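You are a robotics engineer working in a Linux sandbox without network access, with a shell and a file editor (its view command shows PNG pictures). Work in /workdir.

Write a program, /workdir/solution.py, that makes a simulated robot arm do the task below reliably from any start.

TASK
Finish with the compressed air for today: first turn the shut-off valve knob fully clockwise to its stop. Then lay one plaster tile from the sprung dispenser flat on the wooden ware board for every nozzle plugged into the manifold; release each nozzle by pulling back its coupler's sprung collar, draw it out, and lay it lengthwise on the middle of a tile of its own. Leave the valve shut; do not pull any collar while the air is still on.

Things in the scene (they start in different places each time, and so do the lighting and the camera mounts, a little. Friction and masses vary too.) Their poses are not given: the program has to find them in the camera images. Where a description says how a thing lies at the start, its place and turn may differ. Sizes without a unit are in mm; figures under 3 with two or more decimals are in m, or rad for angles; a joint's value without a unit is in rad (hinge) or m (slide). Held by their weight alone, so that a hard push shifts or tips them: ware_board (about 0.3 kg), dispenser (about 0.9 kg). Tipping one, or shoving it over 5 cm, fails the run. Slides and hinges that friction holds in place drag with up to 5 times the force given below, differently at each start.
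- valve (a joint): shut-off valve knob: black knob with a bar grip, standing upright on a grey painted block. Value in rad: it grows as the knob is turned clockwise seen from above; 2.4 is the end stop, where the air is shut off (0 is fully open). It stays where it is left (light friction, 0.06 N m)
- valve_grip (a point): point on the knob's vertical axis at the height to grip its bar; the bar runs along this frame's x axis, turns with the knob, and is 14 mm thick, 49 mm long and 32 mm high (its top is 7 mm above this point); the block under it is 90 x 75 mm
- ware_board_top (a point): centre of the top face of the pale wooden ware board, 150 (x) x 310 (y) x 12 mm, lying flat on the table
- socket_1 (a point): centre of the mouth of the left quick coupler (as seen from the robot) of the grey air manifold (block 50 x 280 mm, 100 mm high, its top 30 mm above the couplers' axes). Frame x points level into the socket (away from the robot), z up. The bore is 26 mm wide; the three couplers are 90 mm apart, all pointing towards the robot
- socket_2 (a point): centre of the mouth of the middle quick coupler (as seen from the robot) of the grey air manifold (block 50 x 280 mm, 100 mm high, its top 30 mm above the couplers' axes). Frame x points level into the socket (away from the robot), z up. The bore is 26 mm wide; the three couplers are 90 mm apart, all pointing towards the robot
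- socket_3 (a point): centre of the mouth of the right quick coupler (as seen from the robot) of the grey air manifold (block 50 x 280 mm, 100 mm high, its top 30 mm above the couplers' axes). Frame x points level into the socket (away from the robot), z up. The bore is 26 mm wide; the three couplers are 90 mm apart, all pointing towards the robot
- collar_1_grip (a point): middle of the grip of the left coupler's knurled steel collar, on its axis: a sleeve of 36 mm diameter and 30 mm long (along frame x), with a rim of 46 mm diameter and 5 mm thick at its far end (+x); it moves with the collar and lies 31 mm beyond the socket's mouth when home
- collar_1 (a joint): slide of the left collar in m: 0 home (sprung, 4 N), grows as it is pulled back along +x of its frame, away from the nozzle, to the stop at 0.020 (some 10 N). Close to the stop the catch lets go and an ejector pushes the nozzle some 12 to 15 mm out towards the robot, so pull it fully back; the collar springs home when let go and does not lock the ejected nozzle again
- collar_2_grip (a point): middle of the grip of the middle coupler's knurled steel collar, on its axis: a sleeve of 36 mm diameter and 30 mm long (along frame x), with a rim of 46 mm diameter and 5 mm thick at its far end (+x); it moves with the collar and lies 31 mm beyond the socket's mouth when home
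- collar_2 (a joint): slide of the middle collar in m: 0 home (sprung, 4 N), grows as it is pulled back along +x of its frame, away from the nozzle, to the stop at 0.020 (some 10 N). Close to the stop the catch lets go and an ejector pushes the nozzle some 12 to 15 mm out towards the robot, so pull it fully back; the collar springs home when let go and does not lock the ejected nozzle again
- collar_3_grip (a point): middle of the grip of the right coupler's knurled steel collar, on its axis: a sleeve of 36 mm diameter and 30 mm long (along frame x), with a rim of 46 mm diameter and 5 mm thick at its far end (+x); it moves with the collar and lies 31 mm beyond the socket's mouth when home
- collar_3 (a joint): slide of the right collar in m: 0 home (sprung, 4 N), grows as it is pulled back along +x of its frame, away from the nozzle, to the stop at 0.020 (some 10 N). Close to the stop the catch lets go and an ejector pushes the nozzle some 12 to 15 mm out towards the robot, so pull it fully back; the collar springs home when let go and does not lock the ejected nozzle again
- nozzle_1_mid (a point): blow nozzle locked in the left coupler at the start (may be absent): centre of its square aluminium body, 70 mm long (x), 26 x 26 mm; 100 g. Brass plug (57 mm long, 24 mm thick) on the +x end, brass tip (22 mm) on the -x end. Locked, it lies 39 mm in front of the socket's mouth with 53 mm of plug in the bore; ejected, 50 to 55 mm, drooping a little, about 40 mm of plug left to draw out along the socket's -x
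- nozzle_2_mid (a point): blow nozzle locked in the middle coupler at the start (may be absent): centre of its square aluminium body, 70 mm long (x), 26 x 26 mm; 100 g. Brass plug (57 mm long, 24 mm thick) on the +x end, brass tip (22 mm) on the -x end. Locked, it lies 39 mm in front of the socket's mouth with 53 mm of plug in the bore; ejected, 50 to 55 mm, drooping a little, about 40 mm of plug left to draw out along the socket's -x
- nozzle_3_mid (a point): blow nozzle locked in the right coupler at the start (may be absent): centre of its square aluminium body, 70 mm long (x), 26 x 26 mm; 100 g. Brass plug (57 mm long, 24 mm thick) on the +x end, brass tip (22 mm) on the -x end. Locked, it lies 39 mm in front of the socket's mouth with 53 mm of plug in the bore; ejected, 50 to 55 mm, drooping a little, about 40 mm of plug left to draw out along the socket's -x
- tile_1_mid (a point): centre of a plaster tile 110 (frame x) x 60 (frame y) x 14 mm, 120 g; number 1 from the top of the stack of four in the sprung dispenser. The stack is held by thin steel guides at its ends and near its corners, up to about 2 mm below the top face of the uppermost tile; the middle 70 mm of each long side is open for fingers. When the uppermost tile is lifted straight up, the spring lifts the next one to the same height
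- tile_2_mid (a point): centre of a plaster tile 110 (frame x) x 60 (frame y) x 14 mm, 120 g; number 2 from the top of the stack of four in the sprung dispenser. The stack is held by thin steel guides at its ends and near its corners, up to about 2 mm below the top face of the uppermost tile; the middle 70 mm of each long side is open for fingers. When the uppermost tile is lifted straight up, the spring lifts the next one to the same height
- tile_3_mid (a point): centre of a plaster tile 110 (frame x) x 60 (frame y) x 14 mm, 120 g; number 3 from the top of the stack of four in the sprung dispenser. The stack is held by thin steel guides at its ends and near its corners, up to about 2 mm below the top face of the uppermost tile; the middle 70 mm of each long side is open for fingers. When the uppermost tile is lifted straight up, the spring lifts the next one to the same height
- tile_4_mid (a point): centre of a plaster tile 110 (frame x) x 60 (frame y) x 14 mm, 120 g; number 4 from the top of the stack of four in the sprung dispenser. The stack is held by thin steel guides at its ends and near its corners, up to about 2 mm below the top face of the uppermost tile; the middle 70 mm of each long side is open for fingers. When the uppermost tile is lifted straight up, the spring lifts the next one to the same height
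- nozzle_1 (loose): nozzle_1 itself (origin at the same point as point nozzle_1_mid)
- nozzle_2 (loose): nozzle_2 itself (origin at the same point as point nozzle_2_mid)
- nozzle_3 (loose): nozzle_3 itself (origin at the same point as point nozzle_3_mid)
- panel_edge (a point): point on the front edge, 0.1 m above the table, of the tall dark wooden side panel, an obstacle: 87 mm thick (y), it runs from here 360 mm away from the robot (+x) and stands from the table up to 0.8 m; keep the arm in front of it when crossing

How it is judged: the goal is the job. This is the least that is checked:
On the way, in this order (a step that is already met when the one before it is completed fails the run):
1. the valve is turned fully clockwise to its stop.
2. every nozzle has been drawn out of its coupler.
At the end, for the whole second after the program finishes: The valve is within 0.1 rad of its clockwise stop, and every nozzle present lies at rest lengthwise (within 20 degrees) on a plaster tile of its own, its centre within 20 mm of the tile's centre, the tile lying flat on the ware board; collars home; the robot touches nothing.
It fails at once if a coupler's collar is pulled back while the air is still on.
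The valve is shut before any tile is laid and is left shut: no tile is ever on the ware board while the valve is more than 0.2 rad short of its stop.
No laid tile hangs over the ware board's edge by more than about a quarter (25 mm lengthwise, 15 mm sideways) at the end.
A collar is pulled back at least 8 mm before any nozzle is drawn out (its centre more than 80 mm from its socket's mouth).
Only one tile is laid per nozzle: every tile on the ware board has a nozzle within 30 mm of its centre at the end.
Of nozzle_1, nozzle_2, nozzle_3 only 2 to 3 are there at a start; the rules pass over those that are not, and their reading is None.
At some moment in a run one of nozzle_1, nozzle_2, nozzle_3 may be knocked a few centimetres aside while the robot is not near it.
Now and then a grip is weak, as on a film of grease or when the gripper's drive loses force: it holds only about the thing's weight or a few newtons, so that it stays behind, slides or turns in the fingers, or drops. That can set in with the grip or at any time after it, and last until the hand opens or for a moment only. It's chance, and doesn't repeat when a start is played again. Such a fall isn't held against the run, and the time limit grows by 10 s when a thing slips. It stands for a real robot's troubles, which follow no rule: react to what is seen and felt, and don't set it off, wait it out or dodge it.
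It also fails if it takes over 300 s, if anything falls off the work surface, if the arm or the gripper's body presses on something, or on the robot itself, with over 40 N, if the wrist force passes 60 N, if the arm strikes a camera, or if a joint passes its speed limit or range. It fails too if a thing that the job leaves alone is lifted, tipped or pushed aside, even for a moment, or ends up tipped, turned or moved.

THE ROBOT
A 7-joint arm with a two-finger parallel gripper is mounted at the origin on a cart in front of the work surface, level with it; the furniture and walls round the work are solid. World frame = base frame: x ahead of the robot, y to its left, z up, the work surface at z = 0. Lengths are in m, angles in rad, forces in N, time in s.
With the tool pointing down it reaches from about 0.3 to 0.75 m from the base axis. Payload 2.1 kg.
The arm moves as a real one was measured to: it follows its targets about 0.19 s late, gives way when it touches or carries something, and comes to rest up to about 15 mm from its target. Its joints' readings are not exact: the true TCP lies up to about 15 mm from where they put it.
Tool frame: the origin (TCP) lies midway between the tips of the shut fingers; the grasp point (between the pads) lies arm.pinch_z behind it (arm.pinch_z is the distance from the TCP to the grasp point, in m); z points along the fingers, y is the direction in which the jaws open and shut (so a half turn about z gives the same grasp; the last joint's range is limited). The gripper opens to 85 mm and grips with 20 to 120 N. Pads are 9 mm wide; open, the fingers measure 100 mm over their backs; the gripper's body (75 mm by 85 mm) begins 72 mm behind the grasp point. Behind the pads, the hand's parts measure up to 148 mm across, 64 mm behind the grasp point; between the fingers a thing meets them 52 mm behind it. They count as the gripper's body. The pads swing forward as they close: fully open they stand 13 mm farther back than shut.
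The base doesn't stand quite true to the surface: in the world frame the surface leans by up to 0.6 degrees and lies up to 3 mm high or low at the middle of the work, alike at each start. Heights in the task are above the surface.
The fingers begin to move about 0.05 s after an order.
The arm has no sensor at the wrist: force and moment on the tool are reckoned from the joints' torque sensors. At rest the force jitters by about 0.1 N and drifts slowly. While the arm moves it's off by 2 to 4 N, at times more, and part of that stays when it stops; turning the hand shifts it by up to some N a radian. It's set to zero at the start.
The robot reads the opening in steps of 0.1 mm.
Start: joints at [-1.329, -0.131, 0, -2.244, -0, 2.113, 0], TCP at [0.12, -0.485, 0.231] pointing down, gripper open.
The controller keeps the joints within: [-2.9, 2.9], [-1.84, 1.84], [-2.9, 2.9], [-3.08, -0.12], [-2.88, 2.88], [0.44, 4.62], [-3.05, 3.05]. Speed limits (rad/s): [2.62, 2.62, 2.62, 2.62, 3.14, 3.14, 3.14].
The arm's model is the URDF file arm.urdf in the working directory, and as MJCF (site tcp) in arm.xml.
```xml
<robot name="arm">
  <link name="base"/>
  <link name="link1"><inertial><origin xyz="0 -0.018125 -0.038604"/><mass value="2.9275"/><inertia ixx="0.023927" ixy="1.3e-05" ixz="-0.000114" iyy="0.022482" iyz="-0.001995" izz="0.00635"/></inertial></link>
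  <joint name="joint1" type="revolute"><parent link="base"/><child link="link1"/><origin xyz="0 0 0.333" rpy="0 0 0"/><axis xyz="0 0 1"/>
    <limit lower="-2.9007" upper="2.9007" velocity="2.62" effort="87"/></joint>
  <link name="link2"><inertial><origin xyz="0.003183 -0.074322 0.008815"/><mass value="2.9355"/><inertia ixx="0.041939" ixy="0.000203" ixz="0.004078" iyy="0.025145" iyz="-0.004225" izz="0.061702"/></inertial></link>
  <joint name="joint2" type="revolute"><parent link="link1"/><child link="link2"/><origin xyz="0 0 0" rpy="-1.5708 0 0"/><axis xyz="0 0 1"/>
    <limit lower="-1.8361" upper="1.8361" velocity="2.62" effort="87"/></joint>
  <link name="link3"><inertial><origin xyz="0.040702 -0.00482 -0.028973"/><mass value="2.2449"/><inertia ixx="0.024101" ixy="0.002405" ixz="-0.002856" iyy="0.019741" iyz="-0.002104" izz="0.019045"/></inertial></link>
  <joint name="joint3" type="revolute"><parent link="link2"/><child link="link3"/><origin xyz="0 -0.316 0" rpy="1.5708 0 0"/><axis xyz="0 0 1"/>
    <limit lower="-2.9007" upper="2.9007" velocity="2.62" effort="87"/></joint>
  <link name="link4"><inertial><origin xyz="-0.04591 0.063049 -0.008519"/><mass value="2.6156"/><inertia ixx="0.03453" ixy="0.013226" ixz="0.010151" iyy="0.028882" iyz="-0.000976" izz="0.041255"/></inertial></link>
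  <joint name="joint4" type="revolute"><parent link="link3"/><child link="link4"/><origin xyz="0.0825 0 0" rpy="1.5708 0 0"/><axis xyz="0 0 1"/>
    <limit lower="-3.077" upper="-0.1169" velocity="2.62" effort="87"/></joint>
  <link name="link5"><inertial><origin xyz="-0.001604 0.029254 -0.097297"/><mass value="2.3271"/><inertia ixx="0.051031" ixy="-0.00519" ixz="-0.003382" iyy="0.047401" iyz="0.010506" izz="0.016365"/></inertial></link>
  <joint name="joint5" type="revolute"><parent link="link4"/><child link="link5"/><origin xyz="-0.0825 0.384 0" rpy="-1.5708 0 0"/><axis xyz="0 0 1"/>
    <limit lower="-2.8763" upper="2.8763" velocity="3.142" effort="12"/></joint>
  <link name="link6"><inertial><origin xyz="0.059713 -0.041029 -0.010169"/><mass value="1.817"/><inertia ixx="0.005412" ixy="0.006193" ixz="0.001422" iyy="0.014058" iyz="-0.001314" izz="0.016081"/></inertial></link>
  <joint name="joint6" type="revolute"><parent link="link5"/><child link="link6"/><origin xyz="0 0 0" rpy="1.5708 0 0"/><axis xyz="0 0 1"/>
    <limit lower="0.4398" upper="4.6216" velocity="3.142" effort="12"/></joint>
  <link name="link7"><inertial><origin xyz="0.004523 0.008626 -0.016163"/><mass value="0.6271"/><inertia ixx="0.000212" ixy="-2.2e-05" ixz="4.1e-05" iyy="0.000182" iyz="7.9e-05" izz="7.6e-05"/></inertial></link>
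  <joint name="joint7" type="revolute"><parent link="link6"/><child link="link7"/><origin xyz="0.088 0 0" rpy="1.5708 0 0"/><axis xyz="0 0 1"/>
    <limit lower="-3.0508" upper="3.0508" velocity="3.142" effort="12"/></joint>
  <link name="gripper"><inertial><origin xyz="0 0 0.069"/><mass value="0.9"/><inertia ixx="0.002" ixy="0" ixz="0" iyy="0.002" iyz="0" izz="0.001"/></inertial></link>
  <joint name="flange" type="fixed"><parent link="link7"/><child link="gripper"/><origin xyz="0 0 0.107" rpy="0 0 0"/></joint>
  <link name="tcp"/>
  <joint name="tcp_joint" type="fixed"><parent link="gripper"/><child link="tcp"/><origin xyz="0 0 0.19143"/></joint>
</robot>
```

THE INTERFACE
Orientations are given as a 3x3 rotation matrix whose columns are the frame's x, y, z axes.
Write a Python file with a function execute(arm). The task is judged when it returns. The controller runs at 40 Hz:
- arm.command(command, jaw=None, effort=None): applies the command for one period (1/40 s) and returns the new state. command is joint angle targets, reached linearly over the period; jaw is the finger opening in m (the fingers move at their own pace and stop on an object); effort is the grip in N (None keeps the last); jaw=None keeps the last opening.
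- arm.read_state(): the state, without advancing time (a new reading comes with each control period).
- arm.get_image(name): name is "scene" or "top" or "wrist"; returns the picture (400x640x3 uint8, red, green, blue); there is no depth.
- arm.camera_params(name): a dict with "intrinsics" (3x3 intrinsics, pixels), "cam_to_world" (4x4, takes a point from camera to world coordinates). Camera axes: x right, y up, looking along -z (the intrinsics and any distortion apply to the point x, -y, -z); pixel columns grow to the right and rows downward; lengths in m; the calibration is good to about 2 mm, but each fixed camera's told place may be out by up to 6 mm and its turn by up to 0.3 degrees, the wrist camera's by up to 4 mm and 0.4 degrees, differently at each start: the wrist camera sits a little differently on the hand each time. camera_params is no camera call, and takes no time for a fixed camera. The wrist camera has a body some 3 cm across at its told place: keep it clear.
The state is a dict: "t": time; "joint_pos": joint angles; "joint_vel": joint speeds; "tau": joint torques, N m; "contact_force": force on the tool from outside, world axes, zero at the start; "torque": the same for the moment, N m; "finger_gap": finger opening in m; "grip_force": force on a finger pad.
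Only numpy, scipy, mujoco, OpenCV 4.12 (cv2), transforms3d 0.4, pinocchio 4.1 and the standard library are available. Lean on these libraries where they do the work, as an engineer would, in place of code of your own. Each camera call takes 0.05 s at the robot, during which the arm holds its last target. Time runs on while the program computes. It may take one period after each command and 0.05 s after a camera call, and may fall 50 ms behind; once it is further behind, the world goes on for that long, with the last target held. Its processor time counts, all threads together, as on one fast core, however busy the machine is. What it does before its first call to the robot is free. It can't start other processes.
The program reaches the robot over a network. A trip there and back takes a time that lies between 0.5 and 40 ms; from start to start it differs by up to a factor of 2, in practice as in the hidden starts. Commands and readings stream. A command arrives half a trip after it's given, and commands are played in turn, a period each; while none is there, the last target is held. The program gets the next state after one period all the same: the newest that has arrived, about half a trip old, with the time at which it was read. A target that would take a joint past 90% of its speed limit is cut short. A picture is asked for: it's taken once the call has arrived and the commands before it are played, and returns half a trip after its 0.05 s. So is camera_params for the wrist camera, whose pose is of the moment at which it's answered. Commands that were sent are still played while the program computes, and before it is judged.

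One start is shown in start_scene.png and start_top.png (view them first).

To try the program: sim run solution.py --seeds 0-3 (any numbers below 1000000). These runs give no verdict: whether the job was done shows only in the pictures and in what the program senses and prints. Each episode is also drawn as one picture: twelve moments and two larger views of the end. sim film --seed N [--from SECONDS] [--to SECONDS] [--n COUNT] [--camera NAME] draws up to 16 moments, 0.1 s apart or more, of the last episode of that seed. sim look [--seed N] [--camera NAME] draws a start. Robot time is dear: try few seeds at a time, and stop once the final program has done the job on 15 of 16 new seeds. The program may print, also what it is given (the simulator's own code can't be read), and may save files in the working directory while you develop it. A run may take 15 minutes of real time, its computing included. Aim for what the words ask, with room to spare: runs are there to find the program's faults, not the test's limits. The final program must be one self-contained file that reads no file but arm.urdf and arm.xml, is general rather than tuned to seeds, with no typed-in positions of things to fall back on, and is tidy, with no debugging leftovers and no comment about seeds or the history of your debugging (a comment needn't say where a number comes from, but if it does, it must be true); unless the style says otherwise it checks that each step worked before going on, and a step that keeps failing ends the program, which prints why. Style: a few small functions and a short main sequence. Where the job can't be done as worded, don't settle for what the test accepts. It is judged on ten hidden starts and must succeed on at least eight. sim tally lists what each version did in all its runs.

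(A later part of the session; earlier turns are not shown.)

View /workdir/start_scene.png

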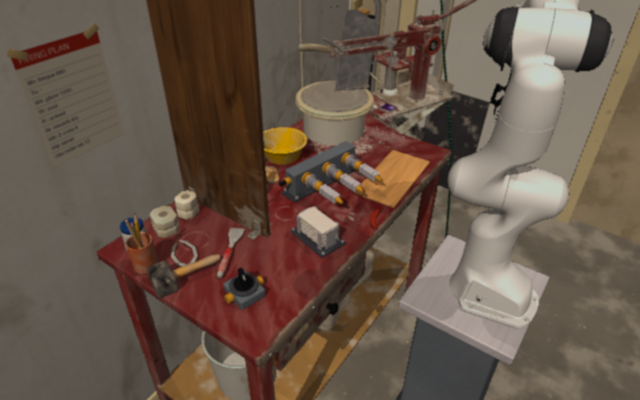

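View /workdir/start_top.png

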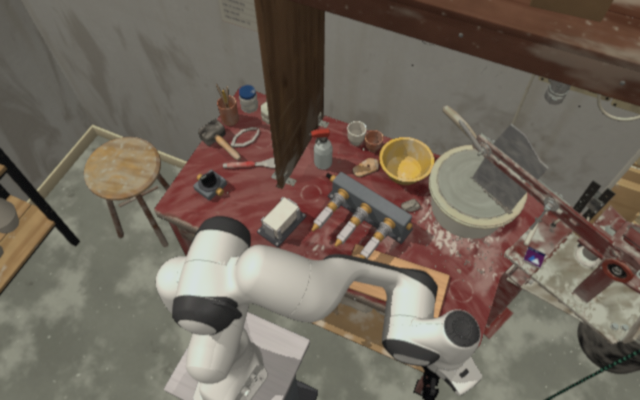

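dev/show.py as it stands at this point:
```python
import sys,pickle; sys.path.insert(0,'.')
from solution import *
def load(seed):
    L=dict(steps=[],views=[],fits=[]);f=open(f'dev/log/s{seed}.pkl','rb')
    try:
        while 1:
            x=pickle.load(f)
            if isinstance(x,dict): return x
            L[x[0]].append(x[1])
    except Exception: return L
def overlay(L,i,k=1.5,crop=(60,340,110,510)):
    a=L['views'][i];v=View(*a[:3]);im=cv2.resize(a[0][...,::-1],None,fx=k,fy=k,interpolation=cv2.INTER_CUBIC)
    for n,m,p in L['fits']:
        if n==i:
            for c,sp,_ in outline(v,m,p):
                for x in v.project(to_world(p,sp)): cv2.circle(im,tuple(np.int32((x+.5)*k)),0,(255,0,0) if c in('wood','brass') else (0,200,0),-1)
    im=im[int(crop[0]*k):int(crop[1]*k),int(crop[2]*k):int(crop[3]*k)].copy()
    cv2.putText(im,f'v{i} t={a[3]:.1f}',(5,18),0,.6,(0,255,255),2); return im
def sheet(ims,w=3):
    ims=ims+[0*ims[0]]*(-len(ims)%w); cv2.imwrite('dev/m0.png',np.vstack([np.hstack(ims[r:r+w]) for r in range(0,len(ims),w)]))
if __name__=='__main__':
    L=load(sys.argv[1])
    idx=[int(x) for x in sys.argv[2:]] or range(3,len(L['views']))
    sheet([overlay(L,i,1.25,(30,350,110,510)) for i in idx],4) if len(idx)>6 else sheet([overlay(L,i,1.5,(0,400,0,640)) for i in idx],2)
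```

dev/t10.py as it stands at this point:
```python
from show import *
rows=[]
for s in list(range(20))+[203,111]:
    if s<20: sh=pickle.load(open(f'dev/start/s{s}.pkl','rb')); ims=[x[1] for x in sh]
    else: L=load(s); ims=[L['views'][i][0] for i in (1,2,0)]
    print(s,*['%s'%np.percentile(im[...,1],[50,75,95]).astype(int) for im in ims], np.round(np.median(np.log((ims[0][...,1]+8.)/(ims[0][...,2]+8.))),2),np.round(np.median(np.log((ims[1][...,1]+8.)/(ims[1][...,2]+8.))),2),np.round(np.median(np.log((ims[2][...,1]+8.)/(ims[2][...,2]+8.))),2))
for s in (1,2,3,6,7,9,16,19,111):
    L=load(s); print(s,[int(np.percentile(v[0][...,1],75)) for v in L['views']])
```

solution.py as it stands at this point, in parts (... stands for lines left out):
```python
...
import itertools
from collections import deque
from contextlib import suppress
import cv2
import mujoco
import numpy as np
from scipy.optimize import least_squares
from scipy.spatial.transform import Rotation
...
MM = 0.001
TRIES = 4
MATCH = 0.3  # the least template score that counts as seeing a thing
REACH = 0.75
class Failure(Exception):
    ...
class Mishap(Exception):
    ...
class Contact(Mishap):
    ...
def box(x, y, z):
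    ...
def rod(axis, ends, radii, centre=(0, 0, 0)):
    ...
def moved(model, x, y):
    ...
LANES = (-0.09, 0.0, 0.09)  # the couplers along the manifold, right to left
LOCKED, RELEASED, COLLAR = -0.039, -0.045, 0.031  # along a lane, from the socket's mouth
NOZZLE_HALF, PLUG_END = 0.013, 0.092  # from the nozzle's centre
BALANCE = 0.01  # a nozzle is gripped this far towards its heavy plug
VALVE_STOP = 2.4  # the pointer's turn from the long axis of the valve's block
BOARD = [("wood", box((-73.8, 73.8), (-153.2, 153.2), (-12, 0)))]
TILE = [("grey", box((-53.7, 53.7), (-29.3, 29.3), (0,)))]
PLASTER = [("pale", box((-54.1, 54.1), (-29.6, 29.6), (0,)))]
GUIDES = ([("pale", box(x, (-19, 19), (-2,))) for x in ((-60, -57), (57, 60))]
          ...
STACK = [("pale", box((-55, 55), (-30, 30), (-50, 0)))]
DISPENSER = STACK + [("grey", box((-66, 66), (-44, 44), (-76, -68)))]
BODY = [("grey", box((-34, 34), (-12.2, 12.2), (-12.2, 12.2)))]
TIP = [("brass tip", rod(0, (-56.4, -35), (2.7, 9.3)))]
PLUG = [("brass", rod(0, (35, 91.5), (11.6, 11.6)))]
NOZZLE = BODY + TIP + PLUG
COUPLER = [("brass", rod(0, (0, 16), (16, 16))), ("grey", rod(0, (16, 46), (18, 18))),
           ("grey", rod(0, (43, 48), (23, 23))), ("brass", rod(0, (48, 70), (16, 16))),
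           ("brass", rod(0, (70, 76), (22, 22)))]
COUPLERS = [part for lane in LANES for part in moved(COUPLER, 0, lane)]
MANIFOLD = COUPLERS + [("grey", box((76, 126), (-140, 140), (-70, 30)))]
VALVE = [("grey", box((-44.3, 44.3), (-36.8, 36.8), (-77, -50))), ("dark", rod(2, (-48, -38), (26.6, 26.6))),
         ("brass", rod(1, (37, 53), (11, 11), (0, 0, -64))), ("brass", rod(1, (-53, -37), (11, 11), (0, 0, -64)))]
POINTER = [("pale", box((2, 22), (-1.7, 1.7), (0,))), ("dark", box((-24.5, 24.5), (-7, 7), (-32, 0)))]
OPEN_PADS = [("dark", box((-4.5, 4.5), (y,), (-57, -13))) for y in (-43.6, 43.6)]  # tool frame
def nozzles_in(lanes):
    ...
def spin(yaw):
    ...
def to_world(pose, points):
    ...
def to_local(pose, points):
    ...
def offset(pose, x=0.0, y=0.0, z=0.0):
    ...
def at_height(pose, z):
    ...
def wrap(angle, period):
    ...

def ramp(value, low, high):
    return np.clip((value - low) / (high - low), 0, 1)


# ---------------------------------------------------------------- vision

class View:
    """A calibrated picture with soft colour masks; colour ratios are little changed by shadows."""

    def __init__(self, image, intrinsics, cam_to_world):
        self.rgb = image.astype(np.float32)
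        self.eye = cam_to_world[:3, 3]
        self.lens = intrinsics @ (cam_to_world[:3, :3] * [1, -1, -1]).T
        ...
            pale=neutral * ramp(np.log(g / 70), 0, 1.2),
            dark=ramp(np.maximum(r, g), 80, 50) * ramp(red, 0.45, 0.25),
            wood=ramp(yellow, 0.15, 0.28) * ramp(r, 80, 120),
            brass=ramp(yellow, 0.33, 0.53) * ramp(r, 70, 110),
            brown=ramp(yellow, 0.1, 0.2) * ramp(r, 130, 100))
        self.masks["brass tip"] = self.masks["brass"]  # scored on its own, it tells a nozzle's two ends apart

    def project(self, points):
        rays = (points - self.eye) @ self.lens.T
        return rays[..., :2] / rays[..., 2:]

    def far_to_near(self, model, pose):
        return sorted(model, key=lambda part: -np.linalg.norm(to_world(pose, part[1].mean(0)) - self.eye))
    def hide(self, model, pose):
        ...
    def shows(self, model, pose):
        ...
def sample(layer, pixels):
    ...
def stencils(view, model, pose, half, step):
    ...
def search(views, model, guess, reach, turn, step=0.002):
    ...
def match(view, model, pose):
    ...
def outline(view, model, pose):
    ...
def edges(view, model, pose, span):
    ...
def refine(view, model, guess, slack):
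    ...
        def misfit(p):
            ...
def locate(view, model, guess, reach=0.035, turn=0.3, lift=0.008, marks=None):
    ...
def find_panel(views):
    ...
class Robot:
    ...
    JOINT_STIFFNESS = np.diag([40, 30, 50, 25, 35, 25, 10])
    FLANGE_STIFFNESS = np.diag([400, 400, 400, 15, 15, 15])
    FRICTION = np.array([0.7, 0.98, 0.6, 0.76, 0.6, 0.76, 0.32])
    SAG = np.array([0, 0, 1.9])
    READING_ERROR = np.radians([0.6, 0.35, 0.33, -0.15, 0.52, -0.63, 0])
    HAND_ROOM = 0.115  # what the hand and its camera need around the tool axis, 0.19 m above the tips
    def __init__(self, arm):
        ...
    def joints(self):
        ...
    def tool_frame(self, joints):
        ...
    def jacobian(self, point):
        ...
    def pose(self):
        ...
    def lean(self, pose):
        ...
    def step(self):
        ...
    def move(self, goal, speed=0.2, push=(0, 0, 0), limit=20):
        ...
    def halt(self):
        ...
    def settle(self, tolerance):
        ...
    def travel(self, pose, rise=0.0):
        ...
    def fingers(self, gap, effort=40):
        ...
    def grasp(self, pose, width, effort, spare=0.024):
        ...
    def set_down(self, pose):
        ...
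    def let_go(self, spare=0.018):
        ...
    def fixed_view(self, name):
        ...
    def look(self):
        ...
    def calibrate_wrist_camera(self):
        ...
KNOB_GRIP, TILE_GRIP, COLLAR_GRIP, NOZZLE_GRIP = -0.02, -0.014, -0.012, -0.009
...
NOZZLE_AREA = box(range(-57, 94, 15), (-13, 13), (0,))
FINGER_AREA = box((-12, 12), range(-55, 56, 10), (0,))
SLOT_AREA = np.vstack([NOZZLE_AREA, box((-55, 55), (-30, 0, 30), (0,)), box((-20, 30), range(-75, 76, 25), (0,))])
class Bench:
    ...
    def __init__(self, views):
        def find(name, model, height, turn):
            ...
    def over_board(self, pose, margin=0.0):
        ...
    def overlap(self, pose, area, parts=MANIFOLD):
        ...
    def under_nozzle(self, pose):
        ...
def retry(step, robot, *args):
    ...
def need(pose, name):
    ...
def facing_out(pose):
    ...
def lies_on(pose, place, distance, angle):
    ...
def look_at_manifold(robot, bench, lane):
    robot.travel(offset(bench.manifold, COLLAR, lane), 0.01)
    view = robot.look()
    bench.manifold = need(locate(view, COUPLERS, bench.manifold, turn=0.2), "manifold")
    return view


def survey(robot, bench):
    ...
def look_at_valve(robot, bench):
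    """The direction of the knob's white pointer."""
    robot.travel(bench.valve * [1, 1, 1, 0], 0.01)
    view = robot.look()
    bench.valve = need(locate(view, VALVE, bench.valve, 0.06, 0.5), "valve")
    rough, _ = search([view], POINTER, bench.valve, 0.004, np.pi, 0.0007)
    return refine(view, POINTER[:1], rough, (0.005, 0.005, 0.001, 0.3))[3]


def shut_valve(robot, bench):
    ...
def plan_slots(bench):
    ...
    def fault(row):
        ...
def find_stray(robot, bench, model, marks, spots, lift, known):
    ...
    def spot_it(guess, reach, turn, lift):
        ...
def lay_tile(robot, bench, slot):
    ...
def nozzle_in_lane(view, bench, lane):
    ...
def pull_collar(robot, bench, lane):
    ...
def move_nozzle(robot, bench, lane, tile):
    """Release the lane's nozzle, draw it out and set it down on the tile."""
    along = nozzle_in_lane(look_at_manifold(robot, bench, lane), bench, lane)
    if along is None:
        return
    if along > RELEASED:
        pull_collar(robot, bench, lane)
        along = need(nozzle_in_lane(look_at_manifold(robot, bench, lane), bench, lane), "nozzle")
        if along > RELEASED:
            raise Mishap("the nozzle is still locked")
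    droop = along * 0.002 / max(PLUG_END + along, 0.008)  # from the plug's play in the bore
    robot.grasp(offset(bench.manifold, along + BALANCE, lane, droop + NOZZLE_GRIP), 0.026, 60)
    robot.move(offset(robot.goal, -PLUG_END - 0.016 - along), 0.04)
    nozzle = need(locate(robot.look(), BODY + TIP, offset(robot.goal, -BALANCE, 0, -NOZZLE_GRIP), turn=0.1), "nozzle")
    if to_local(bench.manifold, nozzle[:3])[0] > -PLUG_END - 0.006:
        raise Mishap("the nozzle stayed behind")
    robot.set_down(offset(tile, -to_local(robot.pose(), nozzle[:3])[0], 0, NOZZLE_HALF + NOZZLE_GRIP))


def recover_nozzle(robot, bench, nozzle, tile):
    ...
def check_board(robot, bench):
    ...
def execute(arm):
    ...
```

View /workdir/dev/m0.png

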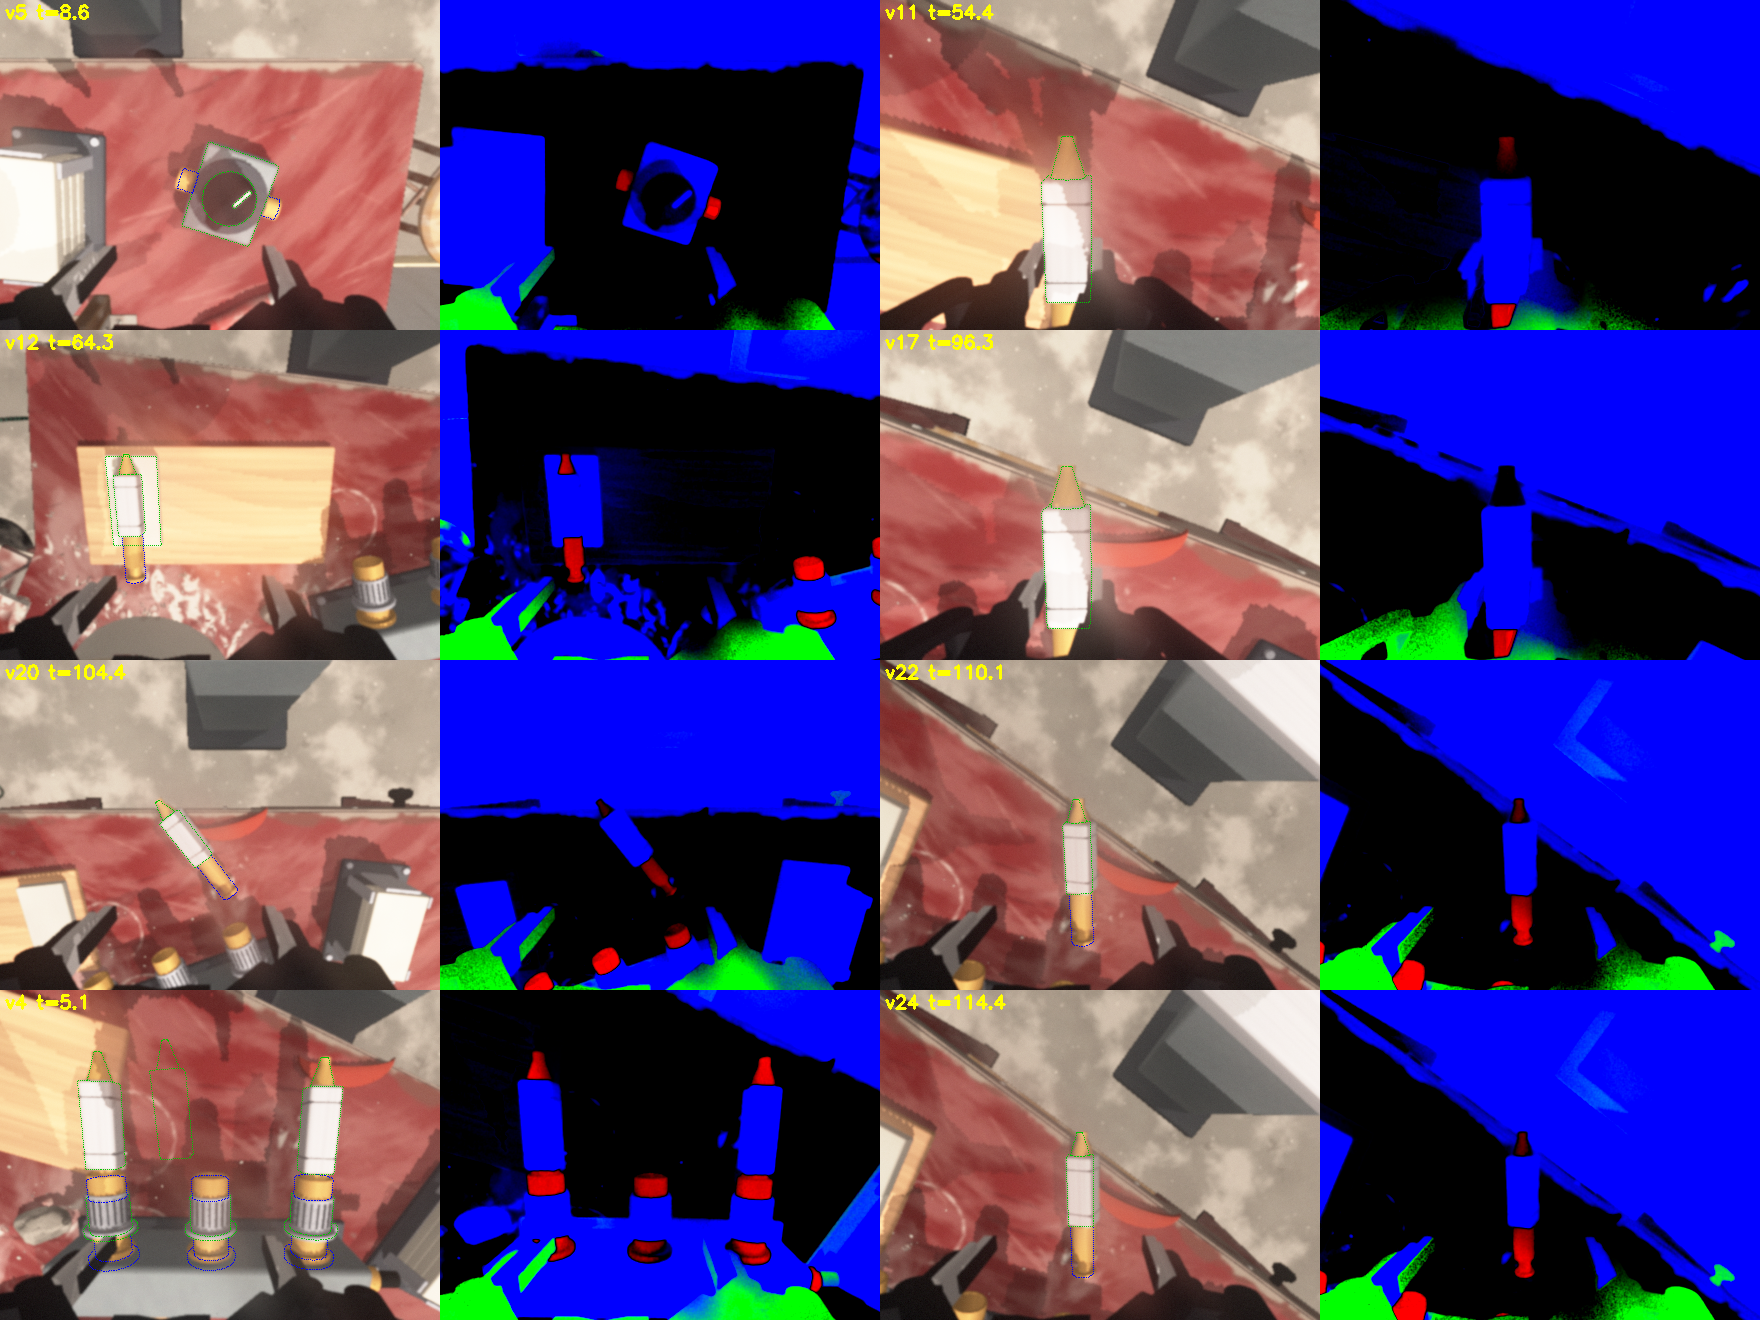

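```bash
cd /workdir && cat > dev/t14.py <<'P'
from show import *
ims=[]
for s in list(range(44))+[301,203,111,38]:
    im=pickle.load(open(f'dev/start/s{s}.pkl','rb'))[2][1] if s<44 and len(ims)<44 else load(s)['views'][0][0]
    t=cv2.resize(im[...,::-1],(240,150),interpolation=cv2.INTER_AREA); cv2.putText(t,'%d  %d'%(s,np.percentile(im[300:,:,1],30)),(3,14),0,.5,(0,255,255),1); ims.append(t)
sheet(ims,8)
P
PYTHONPATH=$PYTHONPATH:dev python dev/t14.py
```

View /workdir/dev/m0.png

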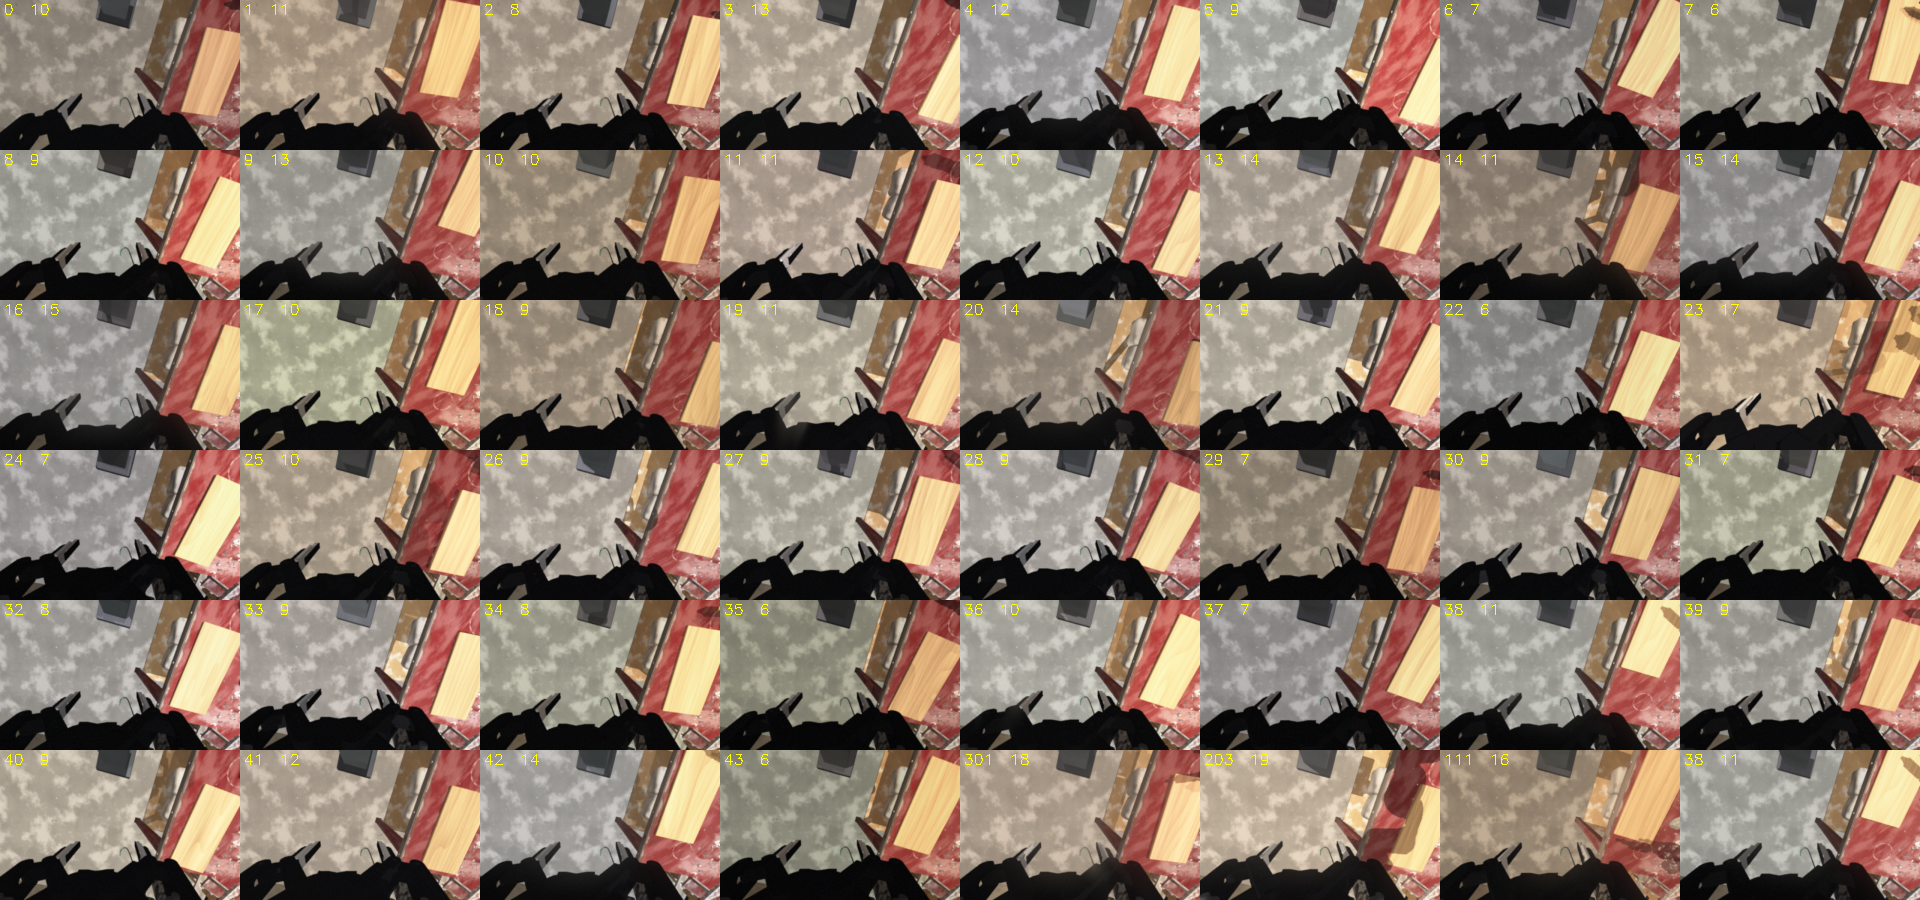

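```bash
cd /workdir && cat > dev/col.py <<'P'
from show import *
SEEDS=(1,2,3,6,7,9,16,19,111,203,38,301)
def cores(L):
    """(view, material, pixels)"""
    for n,m,p in L['fits']:
        if n<3: continue
        v=VIEWS(L,n); k=len(m); c0=m[0][0]; ext=np.ptp(m[0][1][:,0])
        P=lambda pts:v.project(to_world(p,pts))
        core=lambda part:(part[1]+part[1].mean(0))/2
        if c0=='grey' and abs(ext-.068)<.003 and k in (2,3):
            if sample(v.masks['grey'],P(core(BODY[0]))[None]).mean()<.9: continue
            if sample(v.masks['wood'],P(core(TIP[0]))[None]).mean()<.5: continue
            yield n,'tip',P(core(TIP[0])); yield n,'body',P(core(BODY[0]))
            if k==3: yield n,'plug',P(core(PLUG[0]))
        elif k==1 and c0=='grey' and abs(ext-.107)<.004: yield n,'tile',P(box((-40,0,40),(-24,24),(0,)))
        elif c0=='wood':
            yield n,'wood',P(box((-50,0,50),(-130,-80,0),(0,)))
        elif k==4 and c0=='grey':
            yield n,'block',P(box((-37,37),(-30,30),(-50,))); yield n,'knob',P(rod(2,(-38,),(20,)))
_c={}
def VIEWS(L,n):
    if (id(L),n) not in _c: _c[id(L),n]=View(*L['views'][n][:3])
    return _c[id(L),n]
def veil(img,share,size=121):
    low=cv2.erode(cv2.blur(img[...,1:].min(2),(5,5)),np.ones((size,size)))
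    return share*cv2.blur(low,(size,size))[...,None]
if __name__=='__main__':
    np.set_printoptions(precision=2,suppress=True,linewidth=220)
    for s in SEEDS:
        L=load(s); D={}
        st=L['views'][0][0].astype(np.float32)+8; wb=np.median(np.log(st[...,1]/st[...,2])); wr=np.median(np.log(st[...,0]/st[...,1]))
        for n,mat,px in cores(L):
            img=L['views'][n][0].astype(np.float32); out=[]
            for im in (img,img-veil(img,.7)):
                r,g,b=np.median(sample(im,px[None])[0],0)+8
                out+=[np.log(g/b)*(1+.6*ramp(g,230,263)) if mat!='knob' else max(r,g)]
            D.setdefault(mat,[]).append(out)
        print(s,'wb %.2f %.2f'%(wb,wr))
        for j in (0,1): print('    ',*[f'{m} {np.array(D[m])[:,j].min():.2f}-{np.array(D[m])[:,j].max():.2f}' for m in ('tip','plug','wood','tile','body','block','knob') if m in D])
P
PYTHONPATH=$PYTHONPATH:dev python dev/col.py
```

```text
1 wb 0.13 0.11
     tip 0.46-0.56 plug 0.54-0.57 wood 0.36-0.36 tile 0.07-0.12 body 0.04-0.09 block 0.01-0.02 knob 53.09-53.77
     tip 0.66-0.79 plug 0.61-0.64 wood 0.41-0.41 tile 0.06-0.13 body 0.03-0.10 block 0.01-0.02 knob 36.02-36.73
2 wb 0.09 0.08
     tip 0.32-0.61 plug 0.11-0.60 wood 0.32-0.32 tile 0.04-0.05 body 0.00-0.05 block 0.02-0.02 knob 41.13-45.26
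     tip 0.35-0.78 plug 0.14-0.59 wood 0.36-0.36 tile 0.03-0.06 body 0.00-0.05 block 0.02-0.02 knob 33.84-36.69
3 wb 0.09 0.07
     tip 0.55-0.59 plug 0.51-0.57 wood 0.31-0.31 tile 0.03-0.08 body 0.01-0.03 block 0.01-0.01 knob 31.03-33.20
     tip 0.66-0.74 plug 0.59-0.65 wood 0.25-0.25 tile 0.02-0.08 body 0.01-0.03 block 0.01-0.01 knob 20.10-20.24
6 wb 0.03 0.03
     tip 0.57-0.61 plug 0.59-0.60 wood 0.31-0.31 tile 0.06-0.11 body -0.02-0.01 block -0.01--0.01 knob 47.37-61.64
     tip 0.68-0.78 plug 0.61-0.65 wood 0.35-0.35 tile 0.06-0.11 body -0.02-0.01 block -0.02--0.01 knob 42.67-53.99
7 wb 0.06 0.03
     tip 0.50-0.61 plug 0.34-0.60 wood 0.32-0.32 tile 0.02-0.07 body -0.00-0.07 block -0.00-0.01 knob 28.59-29.59
     tip 0.60-0.75 plug 0.39-0.66 wood 0.35-0.35 tile 0.01-0.08 body -0.00-0.08 block -0.00-0.01 knob 22.20-22.90
9 wb 0.05 0.03
     tip 0.44-0.55 plug 0.50-0.52 wood 0.32-0.32 tile 0.05-0.08 body 0.01-0.04 block -0.02--0.02 knob 69.07-74.71
     tip 0.62-0.86 plug 0.60-0.63 wood 0.39-0.39 tile 0.04-0.07 body 0.01-0.04 block -0.03--0.02 knob 52.82-57.43
16 wb 0.02 0.02
     tip 0.29-0.60 plug 0.17-0.57 wood 0.34-0.34 tile 0.05-0.10 body 0.01-0.08 block -0.00-0.00 knob 48.59-49.57
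     tip 0.40-0.82 plug 0.19-0.63 wood 0.41-0.41 tile 0.04-0.13 body 0.01-0.10 block -0.01--0.00 knob 31.50-32.51
19 wb 0.09 0.05
     tip 0.44-0.62 plug 0.47-0.58 wood 0.29-0.29 tile 0.04-0.10 body 0.00-0.01 block 0.03-0.04 knob 24.41-26.63
     tip 0.39-0.79 plug 0.54-0.69 wood 0.34-0.34 tile 0.03-0.11 body 0.00-0.01 block 0.03-0.04 knob 17.94-19.50
111 wb 0.15 0.12
     tip 0.54-0.60 plug 0.55-0.60 wood 0.37-0.37 tile 0.14-0.18 body 0.02-0.04 block 0.08-0.08 knob 56.30-56.85
     tip 0.64-0.81 plug 0.67-0.68 wood 0.45-0.45 tile 0.13-0.21 body 0.02-0.05 block 0.09-0.09 knob 36.43-37.54
203 wb 0.11 0.08
     tip 0.48-0.57 plug 0.50-0.52 wood 0.35-0.35 tile 0.05-0.12 body 0.00-0.02 block 0.02-0.02 knob 61.70-68.78
     tip 0.53-0.77 plug 0.59-0.64 wood 0.40-0.40 tile 0.04-0.13 body 0.00-0.03 block 0.02-0.03 knob 42.04-47.25
38 wb 0.04 0.01
     tip 0.51-0.56 plug 0.53-0.55 wood 0.34-0.34 tile 0.05-0.12 body 0.01-0.04 block 0.02-0.02 knob 46.69-51.45
     tip 0.65-0.86 plug 0.59-0.67 wood 0.45-0.45 tile 0.04-0.14 body 0.01-0.05 block 0.02-0.02 knob 34.12-36.44
301 wb 0.10 0.09
     tip 0.32-0.53 plug 0.42-0.52 wood 0.28-0.28 tile 0.06-0.10 body 0.02-0.04 block 0.03-0.03 knob 114.07-118.44
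     tip 0.44-0.78 plug 0.53-0.67 wood 0.33-0.33 tile 0.05-0.10 body 0.01-0.05 block 0.03-0.04 knob 81.73-82.70
```

```bash
cd /workdir && cat > dev/ev.py <<'P'
from show import *
import solution as S
from multiprocessing import Pool
np.set_printoptions(precision=2,suppress=True,linewidth=220)
SEEDS=(1,2,3,6,7,9,16,19,111,203,38,301)
def make(share,brass,dark,size=121,cap=255):
    class V(View):
        def __init__(s,image,K,T):
            View.__init__(s,image,K,T)
            low=cv2.erode(cv2.blur(s.rgb.min(2),(5,5)),np.ones((size,size)))
            veil=share*cv2.blur(np.minimum(low,cap),(size,size))[...,None]
            im=cv2.GaussianBlur(s.rgb,(0,0),0.7)
            r,g,b=cv2.split(np.maximum(im-veil,0)*255/(255-veil)+8)
            red=np.log(r/g); yellow=np.log(g/b)*(1+0.6*ramp(g,230,263))
            s.masks['brass']=s.masks['brass tip']=ramp(yellow,*brass)*ramp(r,70,110)
            s.masks['dark']=ramp(np.maximum(r,g),*dark)*ramp(red,.45,.25)
    return V
VAR=dict(now=View,B=make(0,(.22,.52),(130,45)),B2=make(0,(.15,.55),(160,45)),C=make(.7,(.3,.62),(110,40)),D=make(.9,(.3,.65),(110,40),81,70),E=make(.9,(.35,.65),(110,40),61,60))
def cases(L):
    for n,m,p in L['fits']:
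        if n<3: continue
        k=len(m); c0=m[0][0]; ext=np.ptp(m[0][1][:,0]); v=View(*L['views'][n][:3])
        if c0=='grey' and abs(ext-.068)<.003 and k in (2,3):
            core=lambda part:v.project(to_world(p,(part[1]+part[1].mean(0))/2))[None]
            good=sample(v.masks['grey'],core(BODY[0])).mean()>.9 and sample(v.masks['wood'],core(TIP[0])).mean()>.6
            if k==3: good=good and sample(v.masks['wood'],core(PLUG[0])).mean()>.6 and match(v,TIP+PLUG,p)>.15 and not(match(v,TIP+PLUG,p)<.28 and abs(p[2]-.0445)<.002)
            if k==2: yield n,('held' if v.eye[2]<.26 else 'lane') if good else 'xlane',BODY+TIP,BODY+TIP,p
            else: yield n,'noz' if good else 'xnoz',NOZZLE,TIP+PLUG,p
        elif k==4 and c0=='grey': yield n,'valve',VALVE,VALVE,p
        elif k==15: yield n,'coup',COUPLERS,COUPLERS,p
def hazy(im,a):
    f=im.astype(np.float32); return np.uint8((1-a)*f+a*1.2*cv2.blur(cv2.blur(f,(121,121)),(121,121)).mean(2,keepdims=True).clip(0,200))
def one(s):
    L=load(s); out=[]
    for n,kind,model,marks,p in cases(L):
        for a in ((0,) if s==301 else (0,.3)):
            im=hazy(L['views'][n][0],a)
            for name,V in VAR.items():
                v=V(im,*L['views'][n][1:3]); out.append((kind,'301' if s==301 else a,name,match(v,marks,p),v.shows(model,p),s,n))
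    return out
if __name__=='__main__':
    R=sum(Pool(4).map(one,SEEDS),[])
    for kind in ('lane','held','noz','valve','coup','xlane','xnoz'):
        for a in (0,'301',.3):
            print(f'{kind:6}{a!s:4}',end=' ')
            for name in VAR:
                r=[x for x in R if x[:3]==(kind,a,name)]; sc=np.array([x[3] for x in r])
                if len(r): print(f'| {name} {sc.max() if kind[0]=="x" else sc.min():.2f} {np.median(sc):.2f} {np.mean([x[4] for x in r]):.2f}',end=' ')
            print()
P
time PYTHONPATH=$PYTHONPATH:dev python dev/ev.py
```

```text
lane  0    | now 0.72 0.87 1.00 | B 0.74 0.88 1.00 | B2 0.71 0.88 1.00 | C 0.75 0.91 1.00 | D 0.74 0.91 1.00 | E 0.74 0.91 1.00 
lane  301  | now 0.72 0.76 1.00 | B 0.74 0.81 1.00 | B2 0.69 0.78 1.00 | C 0.81 0.86 1.00 | D 0.77 0.83 1.00 | E 0.80 0.85 1.00 
lane  0.3  | now 0.15 0.44 0.03 | B 0.25 0.56 0.67 | B2 0.27 0.61 0.85 | C 0.41 0.73 0.98 | D 0.40 0.80 0.95 | E 0.31 0.72 0.95 
held  0    | now 0.54 0.75 1.00 | B 0.60 0.77 1.00 | B2 0.59 0.75 1.00 | C 0.62 0.77 1.00 | D 0.66 0.76 1.00 | E 0.66 0.76 1.00 
held  301  | now 0.29 0.33 0.00 | B 0.40 0.45 0.50 | B2 0.45 0.48 1.00 | C 0.45 0.52 1.00 | D 0.56 0.61 1.00 | E 0.46 0.56 1.00 
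held  0.3  | now 0.18 0.30 0.00 | B 0.27 0.41 0.40 | B2 0.31 0.45 0.72 | C 0.37 0.53 0.88 | D 0.40 0.58 0.96 | E 0.30 0.56 0.76 
noz   0    | now 0.43 0.64 1.00 | B 0.51 0.64 1.00 | B2 0.49 0.62 1.00 | C 0.59 0.66 1.00 | D 0.59 0.67 1.00 | E 0.60 0.67 1.00 
noz   301  | now 0.17 0.44 0.58 | B 0.37 0.55 1.00 | B2 0.42 0.53 1.00 | C 0.42 0.61 1.00 | D 0.62 0.70 1.00 | E 0.56 0.70 1.00 
noz   0.3  | now 0.00 0.04 0.00 | B 0.12 0.24 0.36 | B2 0.20 0.30 0.77 | C 0.21 0.38 0.90 | D 0.31 0.49 1.00 | E 0.18 0.38 0.80 
valve 0    | now 0.56 0.70 0.73 | B 0.53 0.67 0.82 | B2 0.52 0.63 0.82 | C 0.50 0.61 0.64 | D 0.43 0.58 0.41 | E 0.43 0.59 0.41 
valve 301  | now 0.39 0.39 0.00 | B 0.46 0.47 0.00 | B2 0.46 0.47 0.00 | C 0.47 0.47 0.00 | D 0.49 0.50 0.00 | E 0.50 0.51 0.00 
valve 0.3  | now 0.22 0.33 0.00 | B 0.38 0.46 0.09 | B2 0.38 0.45 0.23 | C 0.44 0.53 0.55 | D 0.38 0.53 0.73 | E 0.36 0.52 0.73 
coup  0    | now 0.54 0.62 0.31 | B 0.57 0.63 0.36 | B2 0.56 0.63 0.36 | C 0.57 0.62 0.33 | D 0.57 0.63 0.33 | E 0.56 0.63 0.29 
coup  301  | now 0.45 0.52 0.00 | B 0.50 0.56 0.00 | B2 0.50 0.56 0.00 | C 0.52 0.57 0.00 | D 0.56 0.60 0.33 | E 0.57 0.61 0.33 
coup  0.3  | now 0.27 0.33 0.00 | B 0.34 0.42 0.00 | B2 0.37 0.44 0.00 | C 0.39 0.45 0.00 | D 0.42 0.53 0.06 | E 0.38 0.51 0.07 
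xlane 0    | now 0.69 0.24 0.20 | B 0.69 0.24 0.20 | B2 0.69 0.24 0.20 | C 0.62 0.24 0.20 | D 0.59 0.24 0.30 | E 0.60 0.24 0.30 
xlane 301  | now 0.30 0.15 0.00 | B 0.30 0.15 0.00 | B2 0.30 0.15 0.00 | C 0.30 0.15 0.00 | D 0.30 0.15 0.00 | E 0.30 0.15 0.00 
xlane 0.3  | now 0.36 0.22 0.00 | B 0.45 0.22 0.00 | B2 0.48 0.22 0.00 | C 0.42 0.22 0.00 | D 0.49 0.22 0.00 | E 0.46 0.22 0.00 
xnoz  0    | now 0.27 0.03 0.00 | B 0.30 0.11 0.00 | B2 0.31 0.13 0.00 | C 0.29 0.09 0.00 | D 0.30 0.12 0.00 | E 0.28 0.10 0.00 
xnoz  301  | now 0.19 0.18 0.00 | B 0.23 0.20 0.00 | B2 0.22 0.19 0.00 | C 0.24 0.20 0.00 | D 0.32 0.21 0.00 | E 0.32 0.21 0.00 
xnoz  0.3  | now 0.03 0.00 0.00 | B 0.11 0.01 0.00 | B2 0.15 0.05 0.00 | C 0.18 0.02 0.00 | D 0.24 0.04 0.00 | E 0.17 0.01 0.00 

real	1m1.202s
user	2m57.016s
sys	0m7.668s
```

```bash
cd /workdir && cp solution.py dev/v16.py && python - <<'P'
s=open('solution.py').read()
def rep(a,b):
    global s
    assert s.count(a)==1,a
    s=s.replace(a,b)
a=s.index('class View:'); b=s.index('    def project(self')
s=s[:a]+'''def tones(rgb):
    """Red and green levels, redness and yellowness; these two ratios are little changed by shadows."""
    r, g, b = cv2.split(rgb + 8)
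    return r, g, np.log(r / g), np.log(g / b) * (1 + 0.6 * ramp(g, 230, 263))  # overexposure washes yellow out


def without_haze(rgb):
    """Take off the veil of a smudged lens, judged by the darkest level nearby."""
    darkest = cv2.erode(rgb.min(2), np.ones((81, 81)))
    veil = 0.9 * cv2.blur(np.minimum(darkest, 70), (81, 81))[..., None]
    return np.maximum(rgb - veil, 0) / (1 - veil / 255)


def colour_masks(rgb):
    """How well each pixel fits each colour, from 0 to 1."""
    r, g, red, yellow = tones(rgb)
    neutral = ramp(red, 0.35, 0.15) * ramp(yellow, 0.29, 0.17)
    masks = dict(grey=neutral * ramp(g, 40, 65), pale=neutral * ramp(np.log(g / 70), 0, 1.2),
                 wood=ramp(yellow, 0.15, 0.28) * ramp(r, 80, 120), brown=ramp(yellow, 0.1, 0.2) * ramp(r, 130, 100))
    r, g, red, yellow = tones(without_haze(rgb))
    masks["dark"] = ramp(np.maximum(r, g), 80, 35) * ramp(red, 0.6, 0.35)
    masks["brass"] = ramp(yellow, 0.3, 0.65) * ramp(r, 70, 110)
    masks["brass tip"] = masks["brass"]  # scored on its own, it tells a nozzle's two ends apart
    return masks


class View:
    """A calibrated picture with its colour masks."""

    def __init__(self, image, intrinsics, cam_to_world):
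        self.rgb = image.astype(np.float32)
        self.eye = cam_to_world[:3, 3]
        self.lens = intrinsics @ (cam_to_world[:3, :3] * [1, -1, -1]).T
        self.masks = colour_masks(cv2.GaussianBlur(self.rgb, (0, 0), 0.7))

'''+s[b:]
rep('''    nozzle = need(locate(robot.look(), BODY + TIP, offset(robot.goal, -BALANCE, 0, -NOZZLE_GRIP), turn=0.1), "nozzle")
''','''    view = robot.look()
    rough, _ = search([view], BODY + TIP, offset(robot.goal, -BALANCE, 0, -NOZZLE_GRIP), (0.045, 0.045), 0.1)
    nozzle = refine(view, BODY + TIP, rough, (0.02, 0.02, 0.008, 0.3))
''') if False else None
rep('''    nozzle = need(locate(robot.look(), BODY + TIP, offset(robot.goal, -BALANCE, 0, -NOZZLE_GRIP), turn=0.1), "nozzle")
    if to_local(bench.manifold, nozzle[:3])[0] > -PLUG_END - 0.006:
''','''    gripped = offset(robot.goal, -BALANCE, 0, -NOZZLE_GRIP)
    nozzle = locate(robot.look(), BODY + TIP, gripped, turn=0.1)
    if nozzle is None:  # the fingers still feel it, and letting go here would drop it
        nozzle = gripped
    if to_local(bench.manifold, nozzle[:3])[0] > -PLUG_END - 0.006:
''')
open('solution.py','w').write(s)
P
cat > dev/ev2.py <<'P'
from ev import *
import v16 as O, time
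def one(s):
    L=load(s); out=[]
    for n,kind,model,marks,p in cases(L):
        if kind[0]=='x': continue
        for a in ((0,) if s==301 else (0,.2)):
            im=hazy(L['views'][n][0],a); g=p+[.006,-.005,0,.03]
            v=View(im,*L['views'][n][1:3]); q=locate(v,model,g,.02,.2,.008,marks)
            vo=O.View(L['views'][n][0],*L['views'][n][1:3]); qo=O.locate(vo,model,g,.02,.2,.008,marks)
            d=np.full(4,np.nan) if q is None or qo is None else (q-qo)*1000
            ptr=np.nan
            if kind=='valve' and q is not None:
                f=lambda M,v,q:M.refine(v,POINTER[:1],M.search([v],POINTER,q,.004,np.pi,.0007)[0],(.005,.005,.001,.3))[3]
                ptr=wrap(f(S,v,q)-f(O,vo,qo),2*np.pi)
            out.append((kind,'301' if s==301 else a,match(v,marks,p),v.shows(model,p),q is None,ptr,*d))
    return out
def start(s):
    sh=pickle.load(open(f'dev/start/s{s}.pkl','rb')); r=[]
    for M in (O,S):
        class A:
            def read_state(_): return sh[2][3]
            def get_image(_,n): return sh[2][1]
            def camera_params(_,n): return sh[2][2]
        V=[M.View(x[1],x[2]['intrinsics'],x[2]['cam_to_world']) for x in sh[:2]]; B=M.Bench(V)
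        sc=[]
        for m,p,t in ((VALVE,B.valve,1.57),(MANIFOLD,B.manifold,.8)):
            V=[M.View(x[1],x[2]['intrinsics'],x[2]['cam_to_world']) for x in sh[:2]]; G=np.array([.5,0,p[2],0])
            a=search(V,m,G,(.2,.55),t,.004)[1]; [v.hide(m,p) for v in V]; sc+=[a,a/search(V,m,G,(.2,.55),t,.004)[1]]
        r.append(np.r_[M.Robot(A()).mount[:3,3]*1000 if len(sh)>2 else [0,0,0],B.valve*[1000,1000,0,1],B.manifold*[1000,1000,0,1],sc])
    return r
R=sum(Pool(4).map(one,SEEDS),[])
for kind in ('lane','held','noz','valve','coup'):
    for a in (0,'301',.2):
        r=np.array([x[2:] for x in R if x[:2]==(kind,a)],float)
        print(f'{kind:6}{a!s:4} score min %.2f med %.2f shows %.2f none %d'%(r[:,0].min(),np.median(r[:,0]),r[:,1].mean(),r[:,2].sum()),'mean d',np.nanmean(r[:,4:],0),'max',np.nanmax(abs(r[:,4:]),0),'ptr',np.nanmax(abs(r[:,3])) if kind=='valve' else '')
T=np.array(Pool(4).map(start,list(range(44))+[111,203]))
print('mean',(T[:,1]-T[:,0]).mean(0)[:11]);print('max',abs(T[:,1]-T[:,0]).max(0)[:11]);print('min scores/ratios old',T[:,0,11:].min(0),'new',T[:,1,11:].min(0))
a=load(301)['views'][5][:3]; t=time.time(); View(*a); print(time.time()-t)
P
PYTHONPATH=$PYTHONPATH:dev python dev/ev2.py 2>&1 | grep -v Warn
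```

```text
lane  0    score min 0.75 med 0.91 shows 1.00 none 0 mean d [-0.    0.    0.03 -0.32] max [0.07 0.15 1.03 7.46] ptr 
lane  301  score min 0.78 med 0.84 shows 1.00 none 0 mean d [-0.01 -0.01  0.01 -2.07] max [ 0.04  0.1   0.37 11.11] ptr 
lane  0.2  score min 0.64 med 0.87 shows 1.00 none 0 mean d [0.06 0.05 0.5  0.15] max [ 0.61  0.49  2.39 11.2 ] ptr 
held  0    score min 0.67 med 0.76 shows 1.00 none 0 mean d [ 0.1  -0.04 -0.11 -0.94] max [0.56 0.41 1.   6.91] ptr 
held  301  score min 0.56 med 0.61 shows 1.00 none 0 mean d [-0.12 -0.01  0.28  2.24] max [0.12 0.01 0.28 2.24] ptr 
held  0.2  score min 0.54 med 0.70 shows 1.00 none 0 mean d [ 0.06 -0.04 -0.   -0.78] max [0.37 0.49 0.61 3.42] ptr 
noz   0    score min 0.30 med 0.66 shows 0.98 none 0 mean d [ 0.06 -0.12 -1.4   6.89] max [  7.11  12.08  38.78 301.01] ptr 
noz   301  score min 0.60 med 0.69 shows 1.00 none 0 mean d [ 0.25  0.72 -1.49 -3.74] max [1.33 2.38 7.77 8.63] ptr 
noz   0.2  score min 0.29 med 0.61 shows 0.98 none 0 mean d [-0.1   0.02 -0.88  5.47] max [  7.94  11.53  32.81 292.95] ptr 
valve 0    score min 0.57 med 0.66 shows 0.68 none 0 mean d [-0.03 -0.01  0.28 -0.1 ] max [0.34 0.18 1.92 1.58] ptr 0.003248179964492781
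valve 301  score min 0.49 med 0.50 shows 0.00 none 0 mean d [-0.2   0.03 -0.43 -3.99] max [0.39 0.25 1.76 6.03] ptr 0.00046114464374680253
valve 0.2  score min 0.55 med 0.64 shows 1.00 none 0 mean d [-0.29  0.01  0.82  0.04] max [1.84 0.26 3.47 3.89] ptr 0.0032201935586950725
coup  0    score min 0.57 med 0.63 shows 0.33 none 0 mean d [-0.22  0.08 -0.32 -3.49] max [ 1.94  1.51  2.55 28.21] ptr 
coup  301  score min 0.56 med 0.60 shows 0.33 none 0 mean d [-1.31 -0.72 -0.1  10.8 ] max [ 2.17  1.53  2.81 28.41] ptr 
coup  0.2  score min 0.49 med 0.57 shows 0.11 none 0 mean d [-0.33  0.01 -0.6  -0.91] max [ 2.63  2.2   3.87 34.16] ptr 
mean [ 0.01 -0.   -0.01 -0.17  1.48  0.    0.01  0.    0.52  0.    0.  ]
max [ 0.38  0.08  0.04  4.   20.    0.    0.09  4.    4.    0.    0.  ]
min scores/ratios old [0.33 1.41 0.39 2.85] new [0.33 1.28 0.41 2.97]
0.06479692459106445
```

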